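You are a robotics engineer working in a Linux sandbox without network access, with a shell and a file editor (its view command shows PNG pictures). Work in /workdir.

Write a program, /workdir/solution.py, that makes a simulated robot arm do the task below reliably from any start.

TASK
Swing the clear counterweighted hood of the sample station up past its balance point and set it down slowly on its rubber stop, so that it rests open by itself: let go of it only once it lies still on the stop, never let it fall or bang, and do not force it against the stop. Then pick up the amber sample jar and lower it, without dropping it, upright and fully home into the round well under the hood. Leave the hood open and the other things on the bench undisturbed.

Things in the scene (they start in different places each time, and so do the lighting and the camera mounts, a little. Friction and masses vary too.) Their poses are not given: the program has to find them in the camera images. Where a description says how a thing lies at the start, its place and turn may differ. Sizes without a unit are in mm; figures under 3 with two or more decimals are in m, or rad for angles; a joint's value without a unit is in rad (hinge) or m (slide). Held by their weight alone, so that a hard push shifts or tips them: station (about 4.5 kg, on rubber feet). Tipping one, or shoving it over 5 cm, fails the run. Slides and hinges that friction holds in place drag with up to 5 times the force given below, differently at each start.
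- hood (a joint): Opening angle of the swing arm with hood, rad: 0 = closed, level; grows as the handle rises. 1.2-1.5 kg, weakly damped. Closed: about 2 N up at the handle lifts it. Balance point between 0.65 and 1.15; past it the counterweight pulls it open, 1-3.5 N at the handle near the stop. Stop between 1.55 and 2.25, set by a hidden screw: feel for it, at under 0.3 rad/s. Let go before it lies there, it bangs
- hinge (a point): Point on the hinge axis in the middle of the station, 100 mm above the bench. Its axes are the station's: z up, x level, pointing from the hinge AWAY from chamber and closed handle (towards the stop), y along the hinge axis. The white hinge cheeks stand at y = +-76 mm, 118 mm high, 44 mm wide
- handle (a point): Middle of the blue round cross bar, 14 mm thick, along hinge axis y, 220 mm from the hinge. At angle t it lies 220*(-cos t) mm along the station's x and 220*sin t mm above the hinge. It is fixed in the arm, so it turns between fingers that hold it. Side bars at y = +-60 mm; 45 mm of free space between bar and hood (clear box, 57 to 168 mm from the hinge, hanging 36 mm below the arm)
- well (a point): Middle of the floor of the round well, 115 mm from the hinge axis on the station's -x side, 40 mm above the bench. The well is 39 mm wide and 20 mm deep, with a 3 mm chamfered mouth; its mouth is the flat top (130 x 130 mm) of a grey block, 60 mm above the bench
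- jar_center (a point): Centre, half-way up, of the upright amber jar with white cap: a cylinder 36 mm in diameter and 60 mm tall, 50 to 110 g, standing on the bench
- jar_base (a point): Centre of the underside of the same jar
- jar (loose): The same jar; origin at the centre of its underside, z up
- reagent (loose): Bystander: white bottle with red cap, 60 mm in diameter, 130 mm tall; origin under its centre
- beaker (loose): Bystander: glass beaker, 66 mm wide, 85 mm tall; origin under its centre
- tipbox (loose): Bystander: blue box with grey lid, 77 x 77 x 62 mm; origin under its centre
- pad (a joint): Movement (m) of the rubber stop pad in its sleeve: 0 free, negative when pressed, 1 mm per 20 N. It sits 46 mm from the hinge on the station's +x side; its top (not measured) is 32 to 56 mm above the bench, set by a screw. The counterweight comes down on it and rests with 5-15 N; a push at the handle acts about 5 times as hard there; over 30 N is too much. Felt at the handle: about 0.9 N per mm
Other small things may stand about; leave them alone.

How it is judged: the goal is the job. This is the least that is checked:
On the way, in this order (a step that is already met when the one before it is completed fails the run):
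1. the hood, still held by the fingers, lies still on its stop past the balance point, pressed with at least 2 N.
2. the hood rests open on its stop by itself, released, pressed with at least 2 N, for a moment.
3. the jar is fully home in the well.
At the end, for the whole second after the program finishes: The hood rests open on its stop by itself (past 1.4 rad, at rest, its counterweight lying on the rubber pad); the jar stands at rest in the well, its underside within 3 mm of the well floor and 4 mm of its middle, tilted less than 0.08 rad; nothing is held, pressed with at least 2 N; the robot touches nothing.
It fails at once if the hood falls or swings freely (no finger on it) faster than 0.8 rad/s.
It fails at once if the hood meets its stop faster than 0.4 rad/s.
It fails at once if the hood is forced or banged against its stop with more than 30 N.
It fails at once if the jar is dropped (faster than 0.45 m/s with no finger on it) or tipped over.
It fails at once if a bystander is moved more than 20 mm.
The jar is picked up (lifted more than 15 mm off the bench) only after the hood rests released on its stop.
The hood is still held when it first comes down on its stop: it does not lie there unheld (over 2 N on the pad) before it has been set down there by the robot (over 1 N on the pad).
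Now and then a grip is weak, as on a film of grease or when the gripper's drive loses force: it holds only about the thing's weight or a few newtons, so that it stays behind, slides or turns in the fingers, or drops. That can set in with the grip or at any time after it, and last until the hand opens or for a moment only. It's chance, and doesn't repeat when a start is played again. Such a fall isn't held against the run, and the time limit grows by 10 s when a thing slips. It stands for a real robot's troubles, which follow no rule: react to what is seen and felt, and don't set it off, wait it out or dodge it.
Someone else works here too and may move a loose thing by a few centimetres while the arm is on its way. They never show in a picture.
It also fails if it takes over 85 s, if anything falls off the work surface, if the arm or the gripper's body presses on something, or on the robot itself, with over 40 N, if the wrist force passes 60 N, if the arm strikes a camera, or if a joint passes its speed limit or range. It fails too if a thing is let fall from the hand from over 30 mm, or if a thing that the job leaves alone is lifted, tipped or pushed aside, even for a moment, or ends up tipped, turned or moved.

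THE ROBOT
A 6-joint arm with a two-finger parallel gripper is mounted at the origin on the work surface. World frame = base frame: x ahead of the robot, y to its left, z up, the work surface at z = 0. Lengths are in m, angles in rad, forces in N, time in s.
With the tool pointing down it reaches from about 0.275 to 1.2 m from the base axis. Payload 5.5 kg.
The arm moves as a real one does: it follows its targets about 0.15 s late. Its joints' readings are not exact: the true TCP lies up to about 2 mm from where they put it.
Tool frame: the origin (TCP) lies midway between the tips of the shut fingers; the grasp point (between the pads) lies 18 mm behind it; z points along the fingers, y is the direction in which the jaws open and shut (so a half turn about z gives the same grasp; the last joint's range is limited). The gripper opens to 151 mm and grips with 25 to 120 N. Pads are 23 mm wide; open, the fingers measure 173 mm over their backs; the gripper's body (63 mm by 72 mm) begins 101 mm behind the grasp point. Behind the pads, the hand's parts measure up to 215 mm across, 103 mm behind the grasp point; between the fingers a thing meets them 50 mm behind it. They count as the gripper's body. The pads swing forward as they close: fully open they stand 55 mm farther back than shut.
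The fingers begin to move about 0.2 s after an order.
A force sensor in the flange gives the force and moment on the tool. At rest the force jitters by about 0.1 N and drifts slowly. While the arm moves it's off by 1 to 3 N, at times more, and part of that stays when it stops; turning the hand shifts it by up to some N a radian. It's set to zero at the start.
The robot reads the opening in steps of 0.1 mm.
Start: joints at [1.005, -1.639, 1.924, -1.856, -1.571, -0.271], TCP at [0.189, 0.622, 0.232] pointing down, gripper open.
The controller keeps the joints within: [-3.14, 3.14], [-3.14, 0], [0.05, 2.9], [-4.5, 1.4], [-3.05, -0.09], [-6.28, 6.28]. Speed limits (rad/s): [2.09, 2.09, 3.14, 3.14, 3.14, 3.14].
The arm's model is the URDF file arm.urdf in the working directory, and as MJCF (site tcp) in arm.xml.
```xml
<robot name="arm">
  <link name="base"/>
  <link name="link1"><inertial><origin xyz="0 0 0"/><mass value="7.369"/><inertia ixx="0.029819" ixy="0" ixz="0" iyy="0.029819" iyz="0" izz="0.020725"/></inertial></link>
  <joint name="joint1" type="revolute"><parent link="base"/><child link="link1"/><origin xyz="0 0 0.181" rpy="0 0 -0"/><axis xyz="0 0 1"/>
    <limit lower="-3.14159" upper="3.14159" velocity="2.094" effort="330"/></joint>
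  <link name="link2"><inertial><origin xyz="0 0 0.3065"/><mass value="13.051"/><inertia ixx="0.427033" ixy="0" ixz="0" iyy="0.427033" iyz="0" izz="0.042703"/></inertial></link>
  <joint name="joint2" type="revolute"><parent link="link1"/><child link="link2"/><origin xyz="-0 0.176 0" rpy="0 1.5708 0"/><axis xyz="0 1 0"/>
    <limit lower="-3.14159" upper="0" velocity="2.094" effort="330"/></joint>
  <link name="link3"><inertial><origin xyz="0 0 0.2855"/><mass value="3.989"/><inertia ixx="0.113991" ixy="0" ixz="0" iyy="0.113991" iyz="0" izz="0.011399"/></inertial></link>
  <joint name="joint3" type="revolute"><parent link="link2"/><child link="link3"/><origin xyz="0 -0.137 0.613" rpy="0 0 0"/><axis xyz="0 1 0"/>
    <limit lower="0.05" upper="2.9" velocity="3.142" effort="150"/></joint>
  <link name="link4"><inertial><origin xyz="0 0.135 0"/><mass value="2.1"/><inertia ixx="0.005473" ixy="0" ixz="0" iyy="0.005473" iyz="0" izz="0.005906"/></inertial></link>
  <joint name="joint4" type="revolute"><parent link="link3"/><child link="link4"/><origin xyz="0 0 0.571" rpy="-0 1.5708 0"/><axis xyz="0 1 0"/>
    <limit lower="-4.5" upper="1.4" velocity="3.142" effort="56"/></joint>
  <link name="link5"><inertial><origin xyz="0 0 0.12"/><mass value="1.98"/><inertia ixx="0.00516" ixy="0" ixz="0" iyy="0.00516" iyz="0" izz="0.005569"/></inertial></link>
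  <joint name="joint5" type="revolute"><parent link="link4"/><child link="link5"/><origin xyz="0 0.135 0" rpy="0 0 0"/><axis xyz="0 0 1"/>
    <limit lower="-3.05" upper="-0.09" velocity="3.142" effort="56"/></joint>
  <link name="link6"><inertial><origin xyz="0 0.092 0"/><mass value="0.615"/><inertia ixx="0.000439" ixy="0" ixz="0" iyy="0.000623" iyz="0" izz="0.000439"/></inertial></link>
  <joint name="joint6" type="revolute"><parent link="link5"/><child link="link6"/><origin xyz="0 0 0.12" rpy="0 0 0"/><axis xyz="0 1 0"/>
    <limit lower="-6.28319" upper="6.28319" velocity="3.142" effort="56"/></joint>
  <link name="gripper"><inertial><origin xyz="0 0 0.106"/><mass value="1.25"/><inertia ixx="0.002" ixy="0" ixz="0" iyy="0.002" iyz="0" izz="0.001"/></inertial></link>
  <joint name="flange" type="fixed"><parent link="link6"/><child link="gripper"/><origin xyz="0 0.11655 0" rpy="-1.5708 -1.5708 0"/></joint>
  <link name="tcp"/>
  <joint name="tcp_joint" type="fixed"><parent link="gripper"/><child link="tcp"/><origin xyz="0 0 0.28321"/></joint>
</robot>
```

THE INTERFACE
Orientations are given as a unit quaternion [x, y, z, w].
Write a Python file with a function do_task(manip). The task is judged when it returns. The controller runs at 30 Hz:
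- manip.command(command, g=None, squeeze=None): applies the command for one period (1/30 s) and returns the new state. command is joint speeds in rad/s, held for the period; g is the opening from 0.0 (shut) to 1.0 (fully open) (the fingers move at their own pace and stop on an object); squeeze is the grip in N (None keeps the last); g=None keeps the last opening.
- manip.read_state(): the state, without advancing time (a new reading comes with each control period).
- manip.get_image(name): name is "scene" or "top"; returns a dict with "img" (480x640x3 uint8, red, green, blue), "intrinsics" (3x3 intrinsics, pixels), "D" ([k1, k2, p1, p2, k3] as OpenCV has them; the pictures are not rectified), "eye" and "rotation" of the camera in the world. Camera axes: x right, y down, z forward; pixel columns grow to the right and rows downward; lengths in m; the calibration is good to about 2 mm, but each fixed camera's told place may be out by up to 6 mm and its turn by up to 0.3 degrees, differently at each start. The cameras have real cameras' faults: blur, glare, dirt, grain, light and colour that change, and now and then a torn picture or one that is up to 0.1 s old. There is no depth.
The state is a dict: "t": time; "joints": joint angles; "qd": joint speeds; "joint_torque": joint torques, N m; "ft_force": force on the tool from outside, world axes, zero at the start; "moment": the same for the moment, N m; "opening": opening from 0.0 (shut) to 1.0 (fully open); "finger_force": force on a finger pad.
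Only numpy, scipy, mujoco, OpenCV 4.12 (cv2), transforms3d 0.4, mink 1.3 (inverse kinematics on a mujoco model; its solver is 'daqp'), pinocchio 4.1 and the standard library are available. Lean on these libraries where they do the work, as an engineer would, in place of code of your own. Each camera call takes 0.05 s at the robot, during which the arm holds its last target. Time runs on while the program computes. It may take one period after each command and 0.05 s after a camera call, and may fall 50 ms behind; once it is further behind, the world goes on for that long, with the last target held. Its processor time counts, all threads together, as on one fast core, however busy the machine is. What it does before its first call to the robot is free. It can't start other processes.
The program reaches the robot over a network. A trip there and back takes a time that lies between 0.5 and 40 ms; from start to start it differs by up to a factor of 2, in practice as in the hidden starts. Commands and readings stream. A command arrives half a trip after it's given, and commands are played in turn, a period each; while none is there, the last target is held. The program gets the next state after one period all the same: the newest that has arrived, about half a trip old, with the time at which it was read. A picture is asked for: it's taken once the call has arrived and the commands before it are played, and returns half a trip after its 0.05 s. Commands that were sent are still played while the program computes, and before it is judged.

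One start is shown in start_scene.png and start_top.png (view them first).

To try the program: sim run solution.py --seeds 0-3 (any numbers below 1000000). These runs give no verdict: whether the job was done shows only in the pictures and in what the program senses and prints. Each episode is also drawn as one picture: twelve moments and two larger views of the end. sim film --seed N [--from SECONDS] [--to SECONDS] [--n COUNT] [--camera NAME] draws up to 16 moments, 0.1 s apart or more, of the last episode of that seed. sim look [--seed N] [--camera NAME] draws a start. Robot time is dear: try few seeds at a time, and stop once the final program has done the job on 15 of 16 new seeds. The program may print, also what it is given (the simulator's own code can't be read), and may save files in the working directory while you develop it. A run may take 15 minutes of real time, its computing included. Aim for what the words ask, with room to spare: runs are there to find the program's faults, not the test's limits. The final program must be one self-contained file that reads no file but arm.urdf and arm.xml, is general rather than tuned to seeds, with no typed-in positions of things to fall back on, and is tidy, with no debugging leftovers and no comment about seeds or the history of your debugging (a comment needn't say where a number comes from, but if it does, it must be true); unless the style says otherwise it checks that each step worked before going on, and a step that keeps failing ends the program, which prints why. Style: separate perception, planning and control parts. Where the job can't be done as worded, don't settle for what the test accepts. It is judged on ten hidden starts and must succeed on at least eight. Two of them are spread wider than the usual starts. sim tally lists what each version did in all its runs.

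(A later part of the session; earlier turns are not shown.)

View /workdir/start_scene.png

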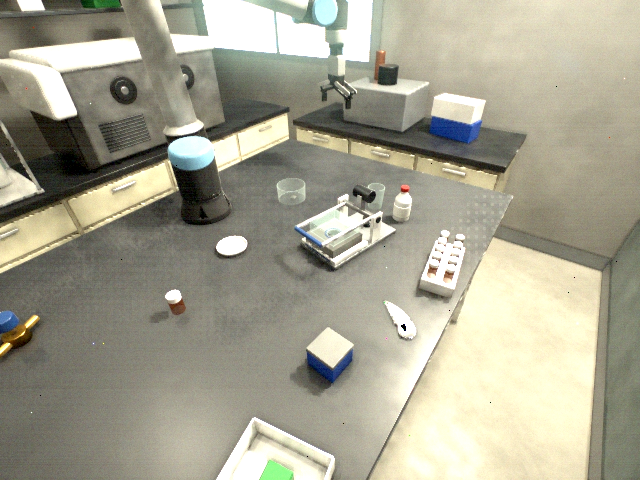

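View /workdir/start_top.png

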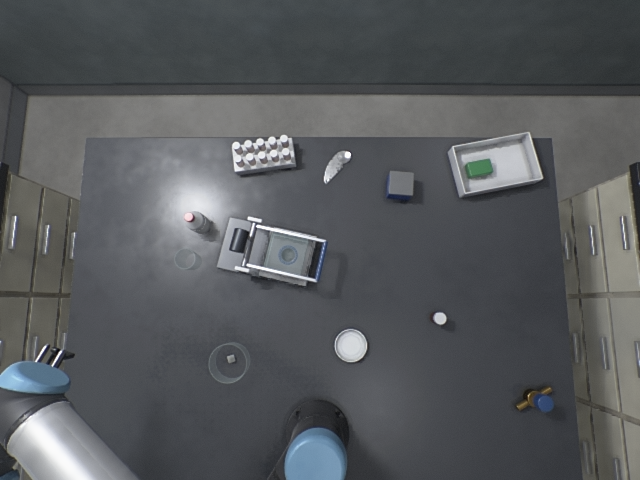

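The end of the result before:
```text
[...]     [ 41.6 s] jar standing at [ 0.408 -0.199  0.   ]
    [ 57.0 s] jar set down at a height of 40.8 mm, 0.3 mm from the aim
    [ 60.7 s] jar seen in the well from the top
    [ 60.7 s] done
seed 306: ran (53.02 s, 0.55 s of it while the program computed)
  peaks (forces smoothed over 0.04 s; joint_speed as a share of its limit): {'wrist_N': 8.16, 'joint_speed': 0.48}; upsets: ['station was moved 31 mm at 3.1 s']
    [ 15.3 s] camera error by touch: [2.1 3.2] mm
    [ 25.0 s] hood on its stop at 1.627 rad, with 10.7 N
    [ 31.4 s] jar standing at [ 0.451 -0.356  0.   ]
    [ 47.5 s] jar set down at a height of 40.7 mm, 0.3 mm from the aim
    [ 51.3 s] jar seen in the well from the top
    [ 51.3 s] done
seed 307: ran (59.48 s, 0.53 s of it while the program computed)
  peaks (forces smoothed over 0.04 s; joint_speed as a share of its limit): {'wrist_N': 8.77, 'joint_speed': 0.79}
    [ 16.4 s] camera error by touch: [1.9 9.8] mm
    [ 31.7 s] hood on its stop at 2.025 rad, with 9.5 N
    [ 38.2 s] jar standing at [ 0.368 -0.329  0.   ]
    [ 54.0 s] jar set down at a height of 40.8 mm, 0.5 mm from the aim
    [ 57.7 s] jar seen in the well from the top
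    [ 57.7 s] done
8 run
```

```bash
cd /workdir && md5sum solution.py && sim run solution.py --seeds 308-315 | grep -v -E "station at|hood rests|drawn|printed"
```

```bash
cd /workdir && cat dev/ends.py; ls pics/film_*_30[0-7].png; python dev/ends.py pics/film_*_30[0-7].png
```

View /tmp/b.png

```text
59a8548184a7302b1780d0b2c5aa5867  solution.py
seed 308: ran (81.83 s, 0.54 s of it while the program computed)
  peaks (forces smoothed over 0.04 s; joint_speed as a share of its limit): {'wrist_N': 7.92, 'joint_speed': 0.59}; upsets: ['station was moved 21 mm at 5.7 s']
    [  5.9 s] the station has been moved
    [ 18.1 s] camera error by touch: [-1.9  0.2] mm
    [ 33.3 s] hood on its stop at 2.018 rad, with 9.5 N
    [ 40.2 s] jar standing at [ 0.559 -0.395  0.   ]
    [ 54.1 s] jar stopped at a height of 60.4 mm
    [ 58.0 s] jar set down at a height of 40.6 mm, 1.1 mm from the aim
    [ 61.7 s] the jar is not seen in the well
    [ 62.7 s] jar standing at [ 0.703 -0.011  0.04 ]
    [ 76.3 s] jar set down at a height of 40.3 mm, 0.2 mm from the aim
    [ 80.0 s] jar seen in the well from the top
    [ 80.0 s] done
seed 309: ran (58.96 s, 0.53 s of it while the program computed)
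  peaks (forces smoothed over 0.04 s; joint_speed as a share of its limit): {'wrist_N': 8.06, 'joint_speed': 0.64}
    [ 15.6 s] camera error by touch: [ 8.9 -2.3] mm
    [ 30.3 s] hood on its stop at 1.976 rad, with 11.3 N
    [ 37.1 s] jar standing at [ 0.443 -0.424  0.   ]
    [ 53.6 s] jar set down at a height of 40.6 mm, 0.7 mm from the aim
    [ 57.2 s] jar seen in the well from the top
    [ 57.2 s] done
seed 310: ran (59.11 s, 0.56 s of it while the program computed)
  peaks (forces smoothed over 0.04 s; joint_speed as a share of its limit): {'wrist_N': 8.11, 'joint_speed': 0.65}
    [ 15.6 s] camera error by touch: [7.  0.9] mm
    [ 30.6 s] hood on its stop at 2.001 rad, with 9.9 N
    [ 37.5 s] jar standing at [ 0.474 -0.33   0.   ]
    [ 53.6 s] jar set down at a height of 40.7 mm, 0.3 mm from the aim
    [ 57.4 s] jar seen in the well from the top
    [ 57.4 s] done
seed 311: ran (61.65 s, 0.51 s of it while the program computed)
  peaks (forces smoothed over 0.04 s; joint_speed as a share of its limit): {'wrist_N': 7.76, 'joint_speed': 0.67}
    [ 15.8 s] camera error by touch: [6.8 6.3] mm
    [ 31.1 s] hood on its stop at 2.024 rad, with 11.1 N
    [ 38.0 s] jar standing at [ 0.549 -0.352  0.   ]
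    [ 51.9 s] jar stopped at a height of 60.4 mm
    [ 56.4 s] jar set down at a height of 40.5 mm, 2.5 mm from the aim
    [ 59.9 s] jar seen in the well from the top
    [ 59.9 s] done
seed 312: ran (56.85 s, 0.51 s of it while the program computed)
  peaks (forces smoothed over 0.04 s; joint_speed as a share of its limit): {'wrist_N': 9.77, 'joint_speed': 0.79}; upsets: ['station was moved 31 mm at 39.8 s']
    [ 13.7 s] camera error by touch: [-9.5 -1.5] mm
    [ 26.4 s] hood on its stop at 1.835 rad, with 10.6 N
    [ 32.2 s] jar standing at [ 0.43  -0.289  0.   ]
    [ 40.4 s] the station seems to have been moved
    [ 51.6 s] jar set down at a height of 40.7 mm, 0.0 mm from the aim
    [ 55.1 s] jar seen in the well from the top
    [ 55.1 s] done
seed 313: ran (60.79 s, 0.51 s of it while the program computed)
  peaks (forces smoothed over 0.04 s; joint_speed as a share of its limit): {'wrist_N': 7.71, 'joint_speed': 0.57}; upsets: ['station was moved 16 mm at 5.2 s']
    [  5.7 s] the station has been moved
    [ 19.4 s] camera error by touch: [ 5.1 10.1] mm
    [ 31.6 s] hood on its stop at 1.801 rad, with 10.7 N
    [ 38.1 s] jar standing at [ 0.545 -0.434  0.   ]
    [ 55.5 s] jar set down at a height of 38.5 mm, 0.0 mm from the aim
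    [ 59.0 s] jar seen in the well from the top
    [ 59.0 s] done
seed 314: ran (62.66 s, 0.57 s of it while the program computed)
  peaks (forces smoothed over 0.04 s; joint_speed as a share of its limit): {'wrist_N': 29.69, 'joint_speed': 0.75}; upsets: ['station was moved 18 mm at 7.5 s']
    [  7.9 s] the hand ran into something
    [ 20.1 s] camera error by touch: [-0.3  0.4] mm
    [ 36.1 s] hood on its stop at 2.076 rad, with 9.7 N
    [ 42.4 s] jar standing at [ 0.483 -0.336  0.   ]
    [ 57.3 s] jar set down at a height of 40.6 mm, 0.2 mm from the aim
    [ 60.9 s] jar seen in the well from the top
    [ 60.9 s] done
seed 315: ran (59.69 s, 0.7 s of it while the program computed)
  peaks (forces smoothed over 0.04 s; joint_speed as a share of its limit): {'wrist_N': 7.97, 'joint_speed': 0.58}
    [ 14.4 s] camera error by touch: [-2.5 -0.2] mm
    [ 23.9 s] hood on its stop at 1.619 rad, with 13.1 N
    [ 26.6 s] the jar is not to be seen
    [ 31.5 s] jar standing at [ 0.579 -0.38   0.   ]
    [ 46.8 s] jar stopped at a height of 58.9 mm
    [ 50.4 s] jar stopped at a height of 57.2 mm
    [ 54.4 s] jar set down at a height of 39.3 mm, 4.8 mm from the aim
    [ 57.9 s] jar seen in the well from the top
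    [ 57.9 s] done
8 run
```

```text
import sys,cv2,glob,numpy as np
ims=[]
for f in sys.argv[1:]:
    im=cv2.imread(f); a=im[675+130:675+330,150:420]; b=im[675+70:675+270,790:1060]; t=cv2.resize(np.hstack([a,b]),None,fx=1.7,fy=1.7,interpolation=cv2.INTER_CUBIC); cv2.putText(t,f.split('_')[-1][:-4],(5,22),0,.7,(0,255,255),2); ims.append(t)
ims+=[ims[0]*0]*(len(ims)%2)
cv2.imwrite('/tmp/b.png',np.vstack([np.hstack(ims[i:i+2]) for i in range(0,len(ims),2)]))
pics/film_97_300.png
pics/film_97_301.png
pics/film_97_302.png
pics/film_97_303.png
pics/film_97_304.png
pics/film_97_305.png
pics/film_97_306.png
pics/film_97_307.png
```

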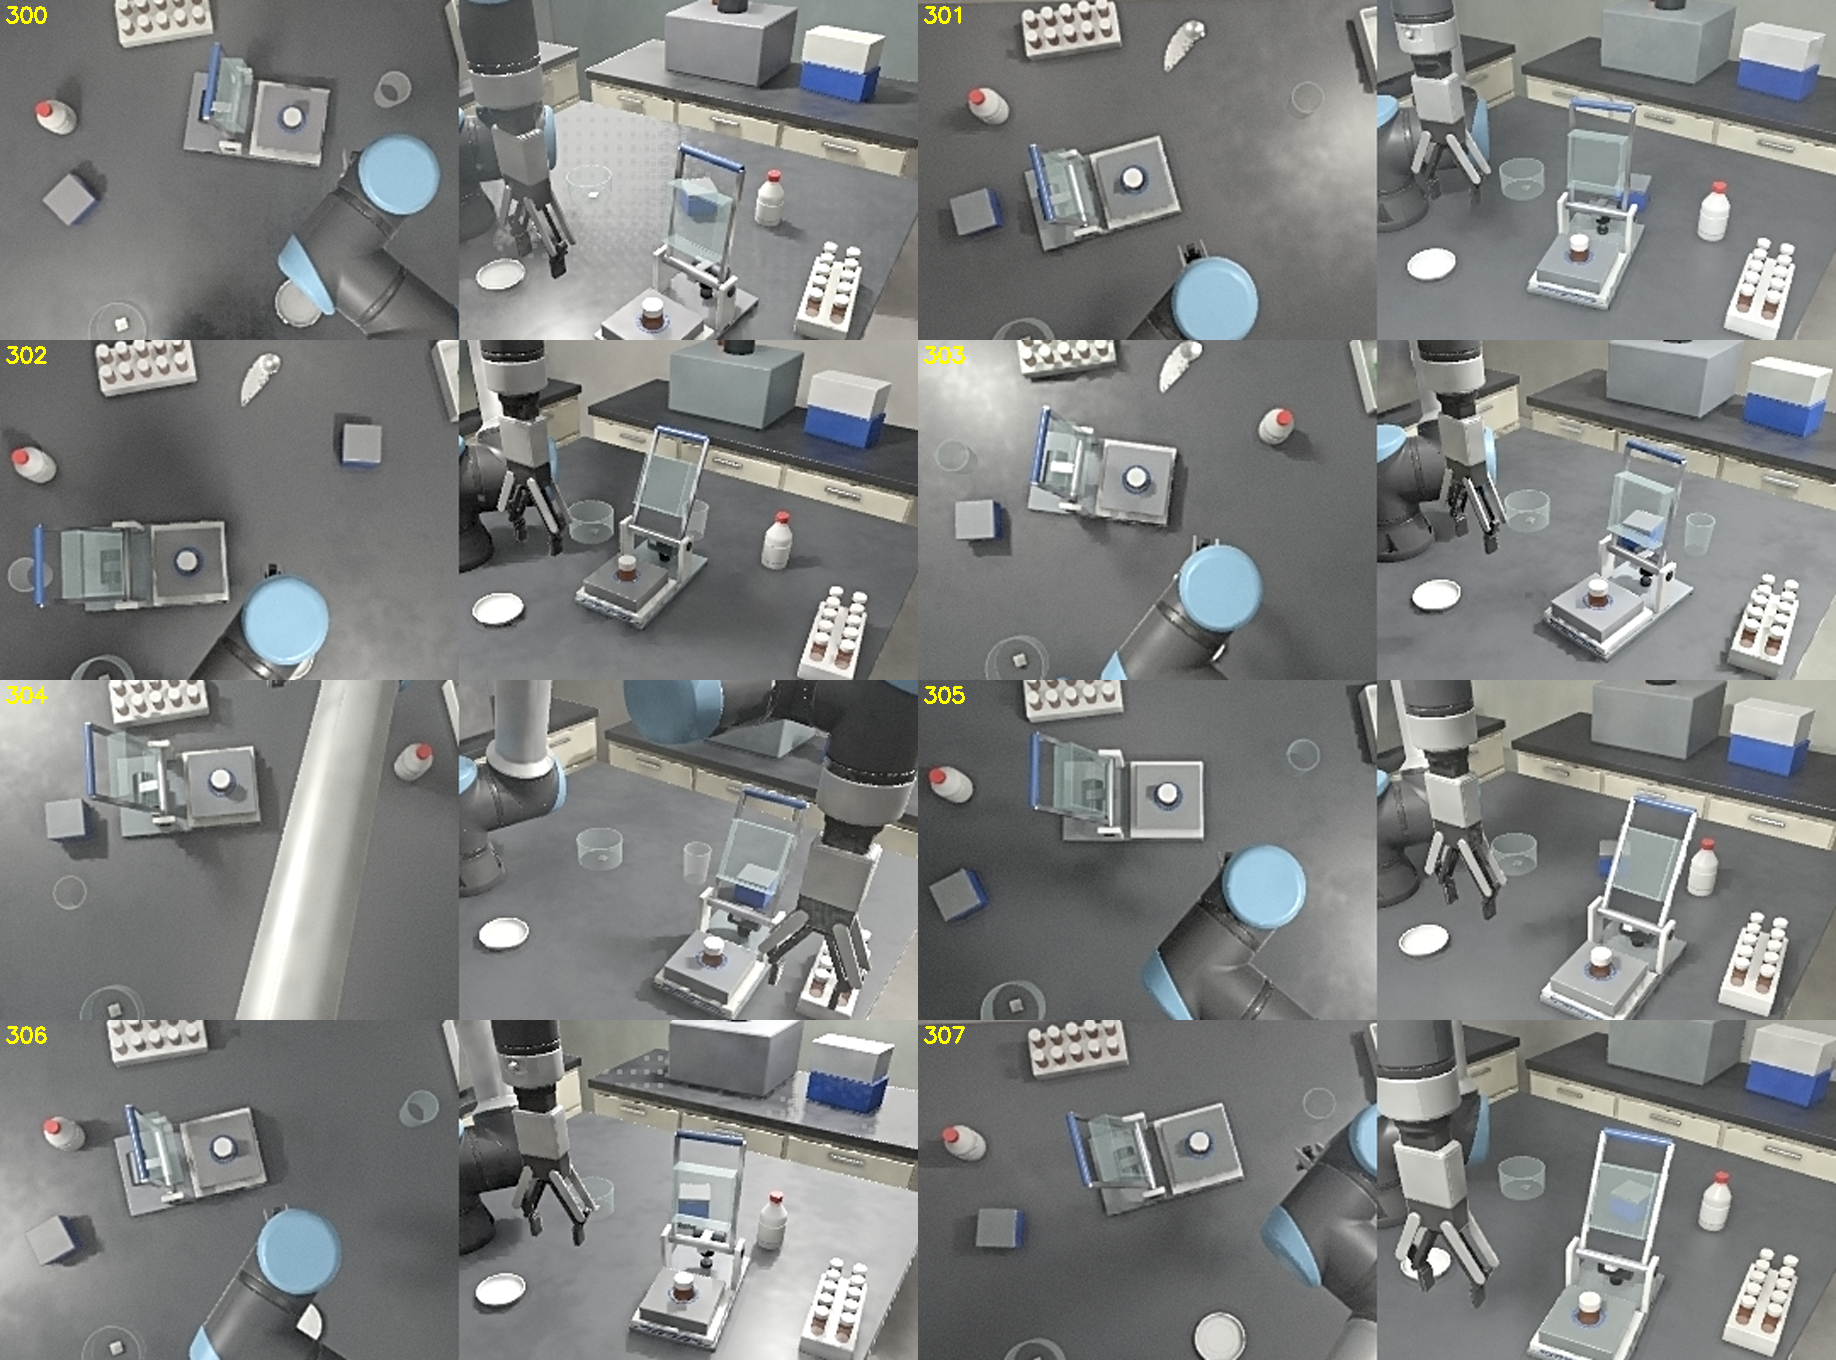

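```bash
cd /workdir && ls pics/film_*_30[89].png pics/film_*_31[0-5].png; python dev/ends.py pics/film_*_30[89].png pics/film_*_31[0-5].png; cat solution.py
```

View /tmp/b.png

```text
pics/film_105_308.png
pics/film_105_309.png
pics/film_105_310.png
pics/film_105_311.png
pics/film_105_312.png
pics/film_105_313.png
pics/film_105_314.png
pics/film_105_315.png
"""Open the sample station's hood onto its stop, then seat the amber jar in the well.

Perception finds station, well and jar in the pictures; planning turns them into hand poses;
control moves the arm and feels for contact; the task sequence at the end ties them together.
The top camera's mounting error is measured by touching the hood's frame, and is then taken
out of everything that camera sees. Units: m, rad, N, s.
"""
from collections import deque
from dataclasses import dataclass, replace

import cv2
import mink
import mujoco
import numpy as np
from scipy.ndimage import map_coordinates
from scipy.optimize import least_squares, minimize
from scipy.spatial.transform import Rotation, Slerp

UP = np.array([0.0, 0.0, 1.0])

# Station, in its own frame: origin on the bench under the hinge point.
HINGE_Z = 0.100
HANDLE_REACH = 0.220
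BAR_RADIUS = 0.007
SIDE_BAR_Y = 0.060
SIDE_BAR_TOUCH_Y = 0.0426      # where the hand is when a finger's edge meets a side bar
PAD_REACH = 0.046
WELL_X = -0.115
WELL_FLOOR_Z = 0.040
BLOCK_TOP_Z = 0.060
WELL_DEPTH = BLOCK_TOP_Z - WELL_FLOOR_Z
BLOCK_HALF = 0.065
RING_RADIUS = 0.0275           # blue ring round the well's mouth
FOOTPRINT = np.array([[-0.200, -0.090], [0.100, 0.090]])
BALANCE_RANGE = (0.65, 1.15)
STOP_RANGE = (1.55, 2.25)

JAR_RADIUS = 0.018
JAR_HEIGHT = 0.060

# Robot.
DT = 1 / 30
FULL_OPENING = 0.151
TIP_AHEAD = 0.018              # TCP ahead of the grasp point
SPEED_LIMITS = np.array([2.09, 2.09, 3.14, 3.14, 3.14, 3.14])
REACH = (0.275, 1.2)


class StepFailed(Exception):
    """A step did not work; it may be tried again."""


class Abort(Exception):
    """The job cannot safely go on."""


def unit(vector):
    return vector / np.linalg.norm(vector)


def circle(count):
    """Level unit vectors, evenly spread."""
    angles = np.linspace(0, 2 * np.pi, count, endpoint=False)
    return np.c_[np.cos(angles), np.sin(angles), np.zeros(count)]


@dataclass(frozen=True)
class Station:
    """Pose of the station on the bench, and the places that follow from it."""
    origin: np.ndarray
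    yaw: float

    @property
    def axes(self):
        c, s = np.cos(self.yaw), np.sin(self.yaw)
        return np.array([[c, -s, 0], [s, c, 0], [0, 0, 1]])

    @property
    def x(self):
        return self.axes[:, 0]

    @property
    def y(self):
        return self.axes[:, 1]

    @property
    def mouth(self):
        return self.to_world([WELL_X, 0, BLOCK_TOP_Z])

    def to_world(self, points):
        return np.asarray(points) @ self.axes.T + self.origin

    def to_local(self, points):
        return (np.asarray(points) - self.origin) @ self.axes

    def shifted(self, shift):
        return replace(self, origin=self.origin + shift * [1, 1, 0])

    def is_over_block(self, point):
        return np.abs(self.to_local(point)[:2] - [WELL_X, 0]).max() < BLOCK_HALF

    def radial(self, angle):
        """Direction from the hinge to the handle at a hood angle."""
        return -np.cos(angle) * self.x + np.sin(angle) * UP

    def tangent(self, angle):
        """Direction in which the handle moves as the hood opens."""
        return np.sin(angle) * self.x + np.cos(angle) * UP

    def handle(self, angle):
        return self.origin + HINGE_Z * UP + HANDLE_REACH * self.radial(angle)


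@dataclass(frozen=True)
class Jar:
    """Where the jar is: the spot under its middle and, if it has fallen over, the direction of its cap."""
    place: np.ndarray
    lying_along: np.ndarray = None


# ======================================================================================
# Perception
# ======================================================================================

class View:
    """The median of a few pictures from one camera, sampled at points in the world."""

    def __init__(self, shots):
        shot = shots[-1]
        self.intrinsics = np.asarray(shot["intrinsics"], float)
        self.distortion = np.asarray(shot["D"], float)
        self.eye = np.asarray(shot["eye"], float)
        self.rotation = Rotation.from_quat(shot["rotation"]).as_matrix()
        image = np.median([s["img"] for s in shots], axis=0).astype(np.float32)
        red, green, blue = cv2.split(image)
        self.brightness = (red + green + blue) / 765
        self.blueness = (blue - red) / (blue + red + 40)
        self.redness = (red - green) / (red + green + 40)

    def project(self, points):
        """Pixel of each point. (cv2.projectPoints is too slow for whole maps of the bench.)"""
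        local = (points - self.eye) @ self.rotation
        x, y = local[..., 0] / local[..., 2], local[..., 1] / local[..., 2]
        k1, k2, p1, p2, k3 = self.distortion
        r2 = x * x + y * y
        radial = 1 + r2 * (k1 + r2 * (k2 + r2 * k3))
        u = x * radial + 2 * p1 * x * y + p2 * (r2 + 2 * x * x)
        v = y * radial + 2 * p2 * x * y + p1 * (r2 + 2 * y * y)
        (fx, _, cx), (_, fy, cy), _ = self.intrinsics
        return fx * u + cx, fy * v + cy

    def sample(self, channel, points):
        column, row = self.project(points)
        return map_coordinates(channel, [row, column], order=1, mode="nearest")

    def ridge(self, channel, points, across):
        """How far the channel stands out at the points against both sides of them."""
        middle, left, right = self.sample(channel, np.stack([points, points + across, points - across]))
        return middle - (left + right) / 2

    def slide_to_height(self, point, height):
        """The point at another height that is seen in the same pixel."""
        return self.eye + (point - self.eye) * (height - self.eye[2]) / (point[2] - self.eye[2])


def level_grid(centre, half_size, step, height):
    """A square grid of points on a level plane; rows run along x."""
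    span = np.arange(-half_size, half_size + step / 2, step)
    x, y = np.meshgrid(centre[0] + span, centre[1] + span)
    return np.stack([x, y, np.full_like(x, height)], axis=-1)


def peaks(image, count, spacing):
    """Row and column of the highest peaks, at least spacing apart."""
    image = image.copy()
    for _ in range(count):
        column, row = cv2.minMaxLoc(image)[3]
        cv2.circle(image, (column, row), spacing, 0, -1)
        yield row, column


def maximise(score, scale):
    """The offset, of about the size of scale, that maximises score; and that score."""
    count = len(scale)
    simplex = np.vstack([np.zeros(count), np.eye(count)])
    result = minimize(lambda v: -score(v * scale), simplex[0], method="Nelder-Mead",
                      options=dict(initial_simplex=simplex, xatol=0.03, fatol=1e-3))
    return result.x * scale, -result.fun


HANDLE_LINE = np.linspace([-HANDLE_REACH, -0.045, HINGE_Z], [-HANDLE_REACH, 0.045, HINGE_Z], 24)
SIDE_LINES = [np.linspace([-0.21, y, HINGE_Z + 0.004], [-0.02, y, HINGE_Z + 0.004], 40)
              for y in (-SIDE_BAR_Y, SIDE_BAR_Y)]
RIM = circle(40)


def ring_contrast(top, centres):
    """Blueness of the well's ring about each centre, along each of its directions."""
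    return top.ridge(top.blueness, centres[..., None, :] + RING_RADIUS * RIM, 0.007 * RIM)


def search_station(top, centre, half_size, yaws):
    """Best match for a thin blue bar that joins the ends of two thin bright bars."""
    step, half = 0.005, 26
    grid = level_grid(centre, half_size, step, HINGE_Z)
    middle = np.array([WELL_X, 0, 0])
    wider_than_bars = cv2.getStructuringElement(cv2.MORPH_ELLIPSE, (7, 7))
    blue, bright = (
        cv2.GaussianBlur(cv2.morphologyEx(top.sample(c, grid), cv2.MORPH_TOPHAT, wider_than_bars), (0, 0), 1)
        for c in (top.blueness, top.brightness))

    def along(image, line, turned):
        cells = np.round(turned.to_world(line - middle)[:, :2] / step).astype(int) + half
        kernel = np.zeros((2 * half + 1, 2 * half + 1), np.float32)
        np.add.at(kernel, (cells[:, 1], cells[:, 0]), 1 / len(line))
        return np.maximum(cv2.filter2D(image, -1, kernel), 0)

    matches = []
    for yaw in yaws:
        turned = Station(np.zeros(3), yaw)
        left, right = (along(bright, line, turned) for line in SIDE_LINES)
        score = along(blue, HANDLE_LINE, turned) * np.sqrt(left * right)
        place = grid.reshape(-1, 3)[score.argmax()]
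        matches.append((score.max(), turned.shifted(place - turned.to_world(middle))))
    return max(matches, key=lambda match: match[0])[1]


def find_station(top, near=None):
    """The station with its hood closed, anywhere under the camera or near an earlier pose."""
    if near is None:
        rough = search_station(top, top.eye, 0.6, np.radians(np.arange(0, 360, 5)))
    else:
        rough = search_station(top, near.mouth, 0.22, near.yaw + np.radians(np.arange(-24, 25, 3)))

    def moved(offset):
        turned = Station(np.zeros(3), rough.yaw + offset[2])
        return turned.shifted(rough.mouth - turned.mouth + offset)

    def contrasts(station):
        sides = station.to_world(np.vstack(SIDE_LINES))
        return np.array([top.ridge(top.blueness, station.to_world(HANDLE_LINE), 0.014 * station.x).mean(),
                         top.ridge(top.brightness, sides, 0.010 * station.y).mean(),
                         ring_contrast(top, station.mouth).mean()])

    offset, _ = maximise(lambda v: contrasts(moved(v)) @ [2, 1.5, 2], np.array([0.003, 0.003, 0.02]))
    station = moved(offset)
    if np.any(contrasts(station) < [0.03, 0.02, 0.004]):
        raise StepFailed("the station, with its hood closed, is not to be seen")
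    return station


def find_well(top, near):
    """The middle of the well's mouth near an earlier place, or None if its ring does not show."""
    grid = level_grid(near, 0.06, 0.002, BLOCK_TOP_Z).reshape(-1, 3)
    all_round = np.percentile(ring_contrast(top, grid), 30, axis=-1)
    if all_round.max() < 0.006:
        return None
    rough = grid[all_round.argmax()]
    offset, _ = maximise(lambda v: 10 * ring_contrast(top, rough + [*v, 0]).mean(), np.full(2, 0.001))
    return rough + [*offset, 0]


def amber_evidence(scene, base):
    """From 0 to 1: does the side camera see an amber body on about this spot?"""
    across = unit(np.cross(base - scene.eye, UP))
    body = np.array([a * across + h * UP for a in (-0.009, 0, 0.009) for h in (0.014, 0.021, 0.028)])
    points = level_grid(base, 0.015, 0.005, base[2])[..., None, :] + body
    middle, left, right = (scene.sample(scene.redness, points + side * 0.033 * across).mean(axis=-1)
                           for side in (0, -1, 1))
    return float(np.clip((middle - np.maximum(left, right)).max() / 0.04, 0, 1))


def cap_candidates(top, centre, half_size, count=8):
    """Places, at the height of a jar on the bench, that look most like a bright disc of the cap's size."""
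    step, half = 0.002, 13
    grid = level_grid(centre, half_size, step, JAR_HEIGHT)
    radius = step * np.hypot(*np.mgrid[-half:half + 1, -half:half + 1])
    disc = np.clip((JAR_RADIUS - radius) / 0.004 + 0.8, 0, 1).astype(np.float32)
    match = cv2.matchTemplate(top.sample(top.brightness, grid), disc, cv2.TM_CCOEFF_NORMED)
    return [grid[row + half, column + half] for row, column in peaks(match, count, half)]


def cap_likeness(top, centre):
    """Near 1 for an evenly white disc that is darker all round, near 0 or below for anything else."""
    face = centre + np.array([0.003, 0.008, 0.012])[:, None, None] * RIM
    around = centre + (JAR_RADIUS + 0.009) * RIM
    inside = top.sample(top.brightness, face)
    drop = np.median(inside) - top.sample(top.brightness, around)
    tint = max(np.median(top.sample(channel, face)) for channel in (top.blueness, top.redness))
    return (np.percentile(drop, 15) - 3 * inside.std()) / max(np.median(drop), 0.08) - 5 * max(tint - 0.1, 0)


def centre_cap(top, rough):
    """The cap's centre to a fraction of a pixel. Its radius is left free, as bright light swells it."""
    radii = np.arange(0.012, 0.0271, 0.0005)
    profiles = top.sample(top.brightness, rough + radii[:, None, None] * RIM)
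    on_cap = np.clip((profiles - profiles[-1]) / np.maximum(profiles[0] - profiles[-1], 0.02), 0, 1)
    outline = radii[0] + on_cap.mean(axis=0) * np.ptp(radii)
    fit = least_squares(lambda v: RIM[:, :2] @ v[:2] + v[2] - outline, [0, 0, JAR_RADIUS],
                        loss="cauchy", f_scale=0.0007)
    return rough + [*fit.x[:2], 0]


def find_upright_jar(top, scene, station, near=None):
    """The jar standing on the bench, on the station's block or in the well; None if it does not show."""
    centre, half_size = (top.eye, 0.7) if near is None else (near, 0.11)
    found = []
    for cap in cap_candidates(top, centre, half_size):
        raised, floor = top.slide_to_height(cap, WELL_FLOOR_Z + JAR_HEIGHT), 0.0
        if station.is_over_block(raised):
            floor = WELL_FLOOR_Z if np.linalg.norm((raised - station.mouth)[:2]) < 0.008 else BLOCK_TOP_Z
        # The cap's white side widens its outline, so that lies a little below its top.
        cap = top.slide_to_height(cap, floor + JAR_HEIGHT - 0.004)
        base = np.array([cap[0], cap[1], floor])
        if REACH[0] < np.linalg.norm(base[:2]) < REACH[1]:
            found.append((cap_likeness(top, cap) + 0.5 * amber_evidence(scene, base), cap, floor))
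    score, cap, floor = max(found, key=lambda entry: entry[0], default=(0, None, None))
    return Jar(np.array([*centre_cap(top, cap)[:2], floor])) if score > 0.85 else None


def find_lying_jar(top, scene, station, near):
    """The jar on its side, a dark amber body with a white end; None if it does not show."""
    def area(lengthwise_mm, crosswise_mm):
        return np.array([[a, b, 0] for a in lengthwise_mm for b in crosswise_mm]) / 1000

    width, body_length, cap_length = np.linspace(-14, 14, 5), np.linspace(-26, 11, 6), (19, 23, 27)
    body, cap = area(body_length, width), area(cap_length, width)
    round_body = np.vstack([area(body_length, (-22, 22)), area((-35,), width)])
    round_cap = [area(cap_length, (-24,)), area(cap_length, (24,)), area((38,), width), body]

    def contrasts(centre, yaw):
        """How much redder and how much darker the body is, and how much brighter the cap."""
        turn = Rotation.from_euler("z", yaw).as_matrix()

        def mean(channel, points):
            return top.sample(channel, centre + points @ turn.T).mean()

        return np.array([mean(top.redness, body) - mean(top.redness, round_body),
                         mean(top.brightness, round_body) - mean(top.brightness, body),
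                         mean(top.brightness, cap) - max(mean(top.brightness, side) for side in round_cap)])

    def score(centre, yaw):
        redder, darker, whiter = contrasts(centre, yaw)
        return 10 * np.sqrt(max(redder + min(darker, 0), 0) * max(whiter, 0))

    grid = level_grid(near, 0.22, 0.004, JAR_RADIUS + 0.004)
    redness = top.sample(top.redness, grid)
< truncated lines 356-856 >
...ep(np.array([centre[0] + radius * np.cos(turn), centre[1] + radius * np.sin(turn), z]))
        return True

    def is_walled_in(self):
        """Lift the jar by half the well's depth, and feel whether there still is a wall on both sides."""
        arm = self.arm
        middle = arm.point + WELL_DEPTH / 2 * UP
        arm.move(middle)
        for side in (1, -1):
            wall = arm.touch(side * arm.frame[:, 1], 0.006, speed=0.008)
            arm.move(middle)
            if wall is None:
                return False
        return True

    def regrip(self):
        """Stand the jar on the block beside the well, which rights it, and take it afresh."""
        arm = self.arm
        report(arm, "taking the jar afresh")
        beside = self.aim + 0.044 * arm.frame[:, 1]
        clear = max(arm.point[2], self.top + JAR_GRIP_Z + 0.006)
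        arm.move(at_height(arm.point, clear))
        arm.move(at_height(beside, clear))
        if not self.descend():
            raise StepFailed("the block was not felt")
        arm.release(0.046, 0.2)
        self.top = BLOCK_TOP_Z
        arm.move(at_height(beside, self.top + JAR_GRIP_Z))
        arm.grip("jar", 2 * JAR_RADIUS, JAR_SQUEEZE)
        arm.move(arm.point + 0.006 * UP)
        arm.move(at_height(self.aim, arm.point[2]))

    def seat(self, reach):
        """Returns True with the jar home, False if it has shifted in the fingers on meeting the mouth."""
        stopped = self.descend()
        for _ in range(3):
            if stopped and abs(self.height - (self.top - WELL_DEPTH)) < 0.003:
                return True
            level = self.height
            report(self.arm, f"jar {'stopped' if stopped else 'not stopped'} at a height of {level * 1e3:.1f} mm")
            as_expected = abs(level - self.top) < 0.003
            if as_expected and self.spiral(reach):
                stopped = self.descend(from_clear=False)
                continue
            # Height alone does not tell where a jar stands that may have slid in the fingers.
            if self.is_walled_in():
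                self.top = level + WELL_DEPTH
                self.descend()
                return True
            if as_expected:
                raise StepFailed("the jar does not go into the well")
            if level < self.top:
                return False
            self.top = level
            stopped = self.descend()
        return False

    def run(self, missed_before):
        """Seat the jar; with a fresh grip and a wider search if the first attempt does not."""
        if missed_before or not self.seat(reach=0.0065):
            self.regrip()
            if not self.seat(reach=0.011):
                raise StepFailed("the jar does not go into the well")


# ======================================================================================
# Task
# ======================================================================================

def report(arm, message):
    print(f"[{arm.time:5.1f} s] {message}")


class Job:
    """The steps of the job. Poses named seen are as the top camera has them; others are the robot's."""
    TRIES = 5

    def __init__(self, arm):
        self.arm = arm
        self.eyes = None                   # where the two cameras are
        self.seen = None                   # the station
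        self.side_view = None              # the station at that place, from the scene camera
        self.camera_error = np.zeros(3)
        self.clear_pose = None             # a hand pose that leaves the bench in view
        self.jar_place = None              # where the jar was last seen or lost
        self.jar_is_near = False           # whether it is worth looking there first
        self.grasp = None
        self.missed_aim = None             # where the jar last failed to go in
        self.doubted = None                # where the side view last took a thing to have moved

    @property
    def station(self):
        return self.seen.shifted(-self.camera_error)

    def attempt(self, step, recover=None):
        for _ in range(self.TRIES):
            try:
                return step()
            except StepFailed as failure:
                report(self.arm, str(failure))
                reason = failure
            if recover:
                recover()
        raise Abort(f"after {self.TRIES} tries, {reason}")

    def run(self):
        self.attempt(self.survey, lambda: self.arm.wait(0.5))
        swing = self.attempt(self.lift_hood, self.back_off_handle)
        self.set_hood_down(swing)
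        self.attempt(self.load_jar, self.back_off_jar)

    def survey(self):
        top = self.arm.look("top", 5)
        self.eyes = [top.eye, self.arm.look("scene", 1).eye]
        self.seen = find_station(top)
        report(self.arm, f"station at {self.seen.origin[:2].round(3)}, yaw {self.seen.yaw:.2f}")

    def track_station(self, top):
        """Follow the station by the ring round its well. Returns whether it has been moved."""
        mouth = find_well(top, self.seen.mouth)
        moved = mouth is not None and np.linalg.norm(mouth - self.seen.mouth) > 0.005
        if moved:
            self.seen = self.seen.shifted(mouth - self.seen.mouth)
        return moved

    # ---- hood

    def lift_hood(self):
        arm = self.arm
        self.reach_handle()
        error = self.feel_handle()
        arm.move(*hood_grip_pose(self.seen.shifted(-error), 0.0, arm.frame), guard=10)
        arm.tare()
        self.check_station_stayed()
        if arm.state["finger_force"] > 0.5:
            raise StepFailed("the open fingers are not clear of the handle")
        self.camera_error = error
        report(arm, f"camera error by touch: {(error[:2] * 1e3).round(1)} mm")
        arm.grip("handle", 2 * BAR_RADIUS, HANDLE_SQUEEZE)
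        self.check_station_stayed()
        swing = HoodSwing(arm, self.station)
        try:
            swing.lift()
        except StepFailed as failure:
            if swing.angle > BALANCE_RANGE[0]:
                raise Abort(f"{failure} where the hood may not have fallen shut") from failure
            raise
        return swing

    def set_hood_down(self, swing):
        """Lay the hood on its stop, and leave only once it stays clear of the slightly opened fingers."""
        arm = self.arm
        for _ in range(self.TRIES):
            load = swing.set_down()
            report(arm, f"hood on its stop at {swing.angle:.3f} rad, with {load:.1f} N")
            arm.release(2 * BAR_RADIUS + 0.007, 0.8)
            if arm.state["finger_force"] < 0.2:
                break
            report(arm, "the hood still leans on a finger")
            arm.grip("handle", 2 * BAR_RADIUS, HANDLE_SQUEEZE)
        else:
            raise Abort("the hood does not rest by itself")
        arm.release(0.040, 0.1)
        off_bar = arm.point - 0.06 * arm.frame[:, 2]
        arm.move(at_height(off_bar, OVER_HOOD_Z), via=off_bar)
        self.clear_pose = arm.point, arm.frame
        report(arm, "hood rests open")

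    def reach_handle(self):
        """Stop short of the handle, look again, and put the open fingers round it."""
        arm = self.arm
        arm.set_opening(HANDLE_OPENING)
        _, frame = hood_grip_pose(self.station, 0.0, arm.frame)
        standoff = self.station.handle(0.0) - 0.07 * self.station.x + 0.11 * UP
        middle = (arm.point + standoff) / 2
        bulge = np.linalg.norm(standoff - arm.point) * (0.25 * UP + 0.15 * unit(middle * [1, 1, 0]))
        arm.move(standoff, frame, via=middle + bulge, speed=0.30)
        arm.wait(0.3)
        self.seen = find_station(arm.look("top", 5), near=self.seen)
        _, frame = hood_grip_pose(self.station, 0.0, arm.frame)
        # A little outside the bar, since the fingers have less room towards the hood.
        handle = self.station.handle(0.0) - 0.003 * self.station.x
        arm.move(handle - 0.040 * frame[:, 2], frame, via=handle - 0.09 * frame[:, 2])
        arm.wait(0.2)
        self.check_station_stayed()
        arm.creep(handle)
        self.check_station_stayed()

    def check_station_stayed(self):
        if self.track_station(self.arm.look("top")):
            raise StepFailed("the station has been moved")

    def feel_handle(self):
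        """Touch the bar and a side bar with the inner finger. Returns the top camera's error."""
        arm, station = self.arm, self.station
        handle, jaws = station.handle(0.0), station.tangent(HANDLE_LEAN)
        contact = arm.touch(-station.x, 0.040)
        if contact is None:
            raise StepFailed("the handle was not felt")
        along = ((contact - handle) @ jaws + arm.opening / 2 - BAR_RADIUS) / (station.x @ jaws)
        # Of the two side bars, touch the one nearer to the robot.
        side = -np.sign(station.y @ handle) * station.y
        arm.move(handle + along * station.x, guard=10)
        arm.creep(arm.point + (SIDE_BAR_TOUCH_Y - 0.018) * side, speed=0.03)
        contact = arm.touch(side, 0.040)
        if contact is None:
            raise StepFailed("the hood's side bar was not felt")
        across = (contact - handle) @ side - SIDE_BAR_TOUCH_Y
        return self.camera_error - along * station.x - across * side

    def back_off_handle(self):
        arm = self.arm
        if arm.opening < HANDLE_OPENING - 0.005:
            arm.release(HANDLE_OPENING, 0.2)
        if arm.point[2] < TRAVEL_Z:
            arm.move(arm.point - 0.05 * arm.frame[:, 2])

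    # ---- jar

    def travel(self, point, frame):
        """Keep the greater height for as long as possible, to pass over hood and bystanders."""
        lower, higher = sorted([self.arm.point, point], key=lambda p: p[2])
        self.arm.move(point, frame, via=at_height(lower, higher[2]), speed=0.15 if self.arm.holding else 0.25)

    def look_at(self, target):
        """Move near a place without hiding it. Returns the views from the top and from the side."""
        arm = self.arm
        frame = hand_frame(-UP, self.station.y, arm.unwound)
        self.travel(look_point(arm.kinematics, arm.joints, frame, self.station, target, self.eyes), frame)
        arm.wait(0.3)
        return arm.look("top", 5), arm.look("scene")

    def check_from_side(self, name, place, earlier, patch):
        """With the hand over a thing, see that it is still there. A second look from the top overrules this."""
        if self.doubted is not None and np.linalg.norm(place - self.doubted) < 0.004:
            return
        self.arm.wait(0.1)
        if has_moved(earlier, self.arm.look("scene"), patch):
            self.doubted = place
            raise StepFailed(f"the {name} seems to have been moved")

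    def load_jar(self):
        if self.arm.holding:
            top, self.side_view = self.look_at(self.seen.mouth)
            self.track_station(top)
        else:
            self.pick_jar()
        self.seat_jar()
        self.check_jar_in_well()

    def locate_jar(self):
        """Find the jar from close by. Returns it as seen, and the two views that show it."""
        arm = self.arm
        if not self.jar_is_near:
            self.travel(*self.clear_pose)
            top, self.side_view = arm.look("top"), arm.look("scene")
            self.track_station(top)
            self.jar_place = find_jar(top, self.side_view, self.seen, self.jar_place).place
        self.jar_is_near = False
        top, scene = self.look_at(self.jar_place + JAR_HEIGHT / 2 * UP)
        if self.track_station(top):
            self.side_view = scene
        jar = find_jar(top, scene, self.seen, self.jar_place)
        self.jar_place, self.jar_is_near = jar.place, True
        return jar, top, scene

    def pick_jar(self):
        arm = self.arm
        arm.set_opening(JAR_OPENING)
        jar, top, scene = self.locate_jar()
        self.grasp = plan_jar_grasp(top, self.seen, jar, arm.unwound)
        place, point, frame = jar.place - self.camera_error, self.grasp.point - self.camera_error, self.grasp.frame
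        report(arm, f"jar {'standing' if jar.lying_along is None else 'lying'} at {place.round(3)}")
        if np.linalg.norm((point - arm.kinematics.wrist_lever * frame[:, 2])[:2]) < REACH[0] - 0.02:
            raise Abort("the jar cannot be reached")
        self.travel(point - 0.060 * frame[:, 2], frame)
        self.check_from_side("jar", place, scene, jar_patch(scene, place))
        arm.move(point - 0.031 * frame[:, 2], guard=10)
        arm.creep(point)
        arm.wait(0.1)
        arm.grip("jar", 2 * JAR_RADIUS, JAR_SQUEEZE)
        self.missed_aim = None
        arm.move(at_height(point, TRAVEL_Z), speed=0.10)
        if jar.lying_along is not None:
            arm.move(arm.point, hand_frame(-UP, frame[:, 1], frame))

    def seat_jar(self):
        arm, station = self.arm, self.station
        carrying, lowering = self.grasp.frames_at_well(station, arm.unwound)
        aim = station.mouth - self.grasp.offset * station.x
        self.travel(at_height(aim, TRAVEL_Z), carrying)
        arm.move(aim + (JAR_GRIP_Z + 0.035) * UP, lowering, guard=10)
        self.check_from_side("station", station.mouth, self.side_view, block_patch(self.side_view, station.mouth))
        missed_before = self.missed_aim is not None and np.linalg.norm(aim - self.missed_aim) < 0.003
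        self.missed_aim = aim
        insertion = JarInsertion(arm)
        insertion.run(missed_before)
        report(arm, f"jar set down at a height of {insertion.height * 1e3:.1f} mm, "
                    f"{np.linalg.norm((arm.position - aim)[:2]) * 1e3:.1f} mm from the aim")
        arm.release(0.042, 0.3)
        self.back_off_jar()

    def check_jar_in_well(self):
        self.jar_place = self.seen.mouth
        top, scene = self.look_at(self.jar_place)
        jar = find_upright_jar(top, scene, self.seen, self.jar_place)
        if jar is not None:
            in_well = jar.place[2] == WELL_FLOOR_Z
        else:
            # Glare can merge the white cap with the block; the amber body shows all the same.
            in_well = (amber_evidence(scene, self.station.mouth - WELL_DEPTH * UP) > 0.5
                       and find_lying_jar(top, scene, self.seen, self.jar_place) is None)
        if not in_well:
            raise StepFailed("the jar is not seen in the well")
        report(self.arm, f"jar seen in the well from the {'top' if jar else 'side'}")

    def back_off_jar(self):
        """Rise to travel height; with open fingers, unless they still hold the jar."""
        arm = self.arm
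        if not arm.holding and arm.opening < JAR_OPENING - 0.005:
            self.jar_place = (arm.position + self.camera_error) * [1, 1, 0]
            arm.release(JAR_OPENING, 0.1)
        if arm.point[2] < TRAVEL_Z:
            arm.move(at_height(arm.point, TRAVEL_Z), speed=0.15)


def do_task(manip):
    kinematics = Kinematics()
    arm = Arm(manip, kinematics)
    try:
        Job(arm).run()
        report(arm, "done")
    except (Abort, StepFailed) as failure:
        report(arm, f"giving up: {failure}")
```

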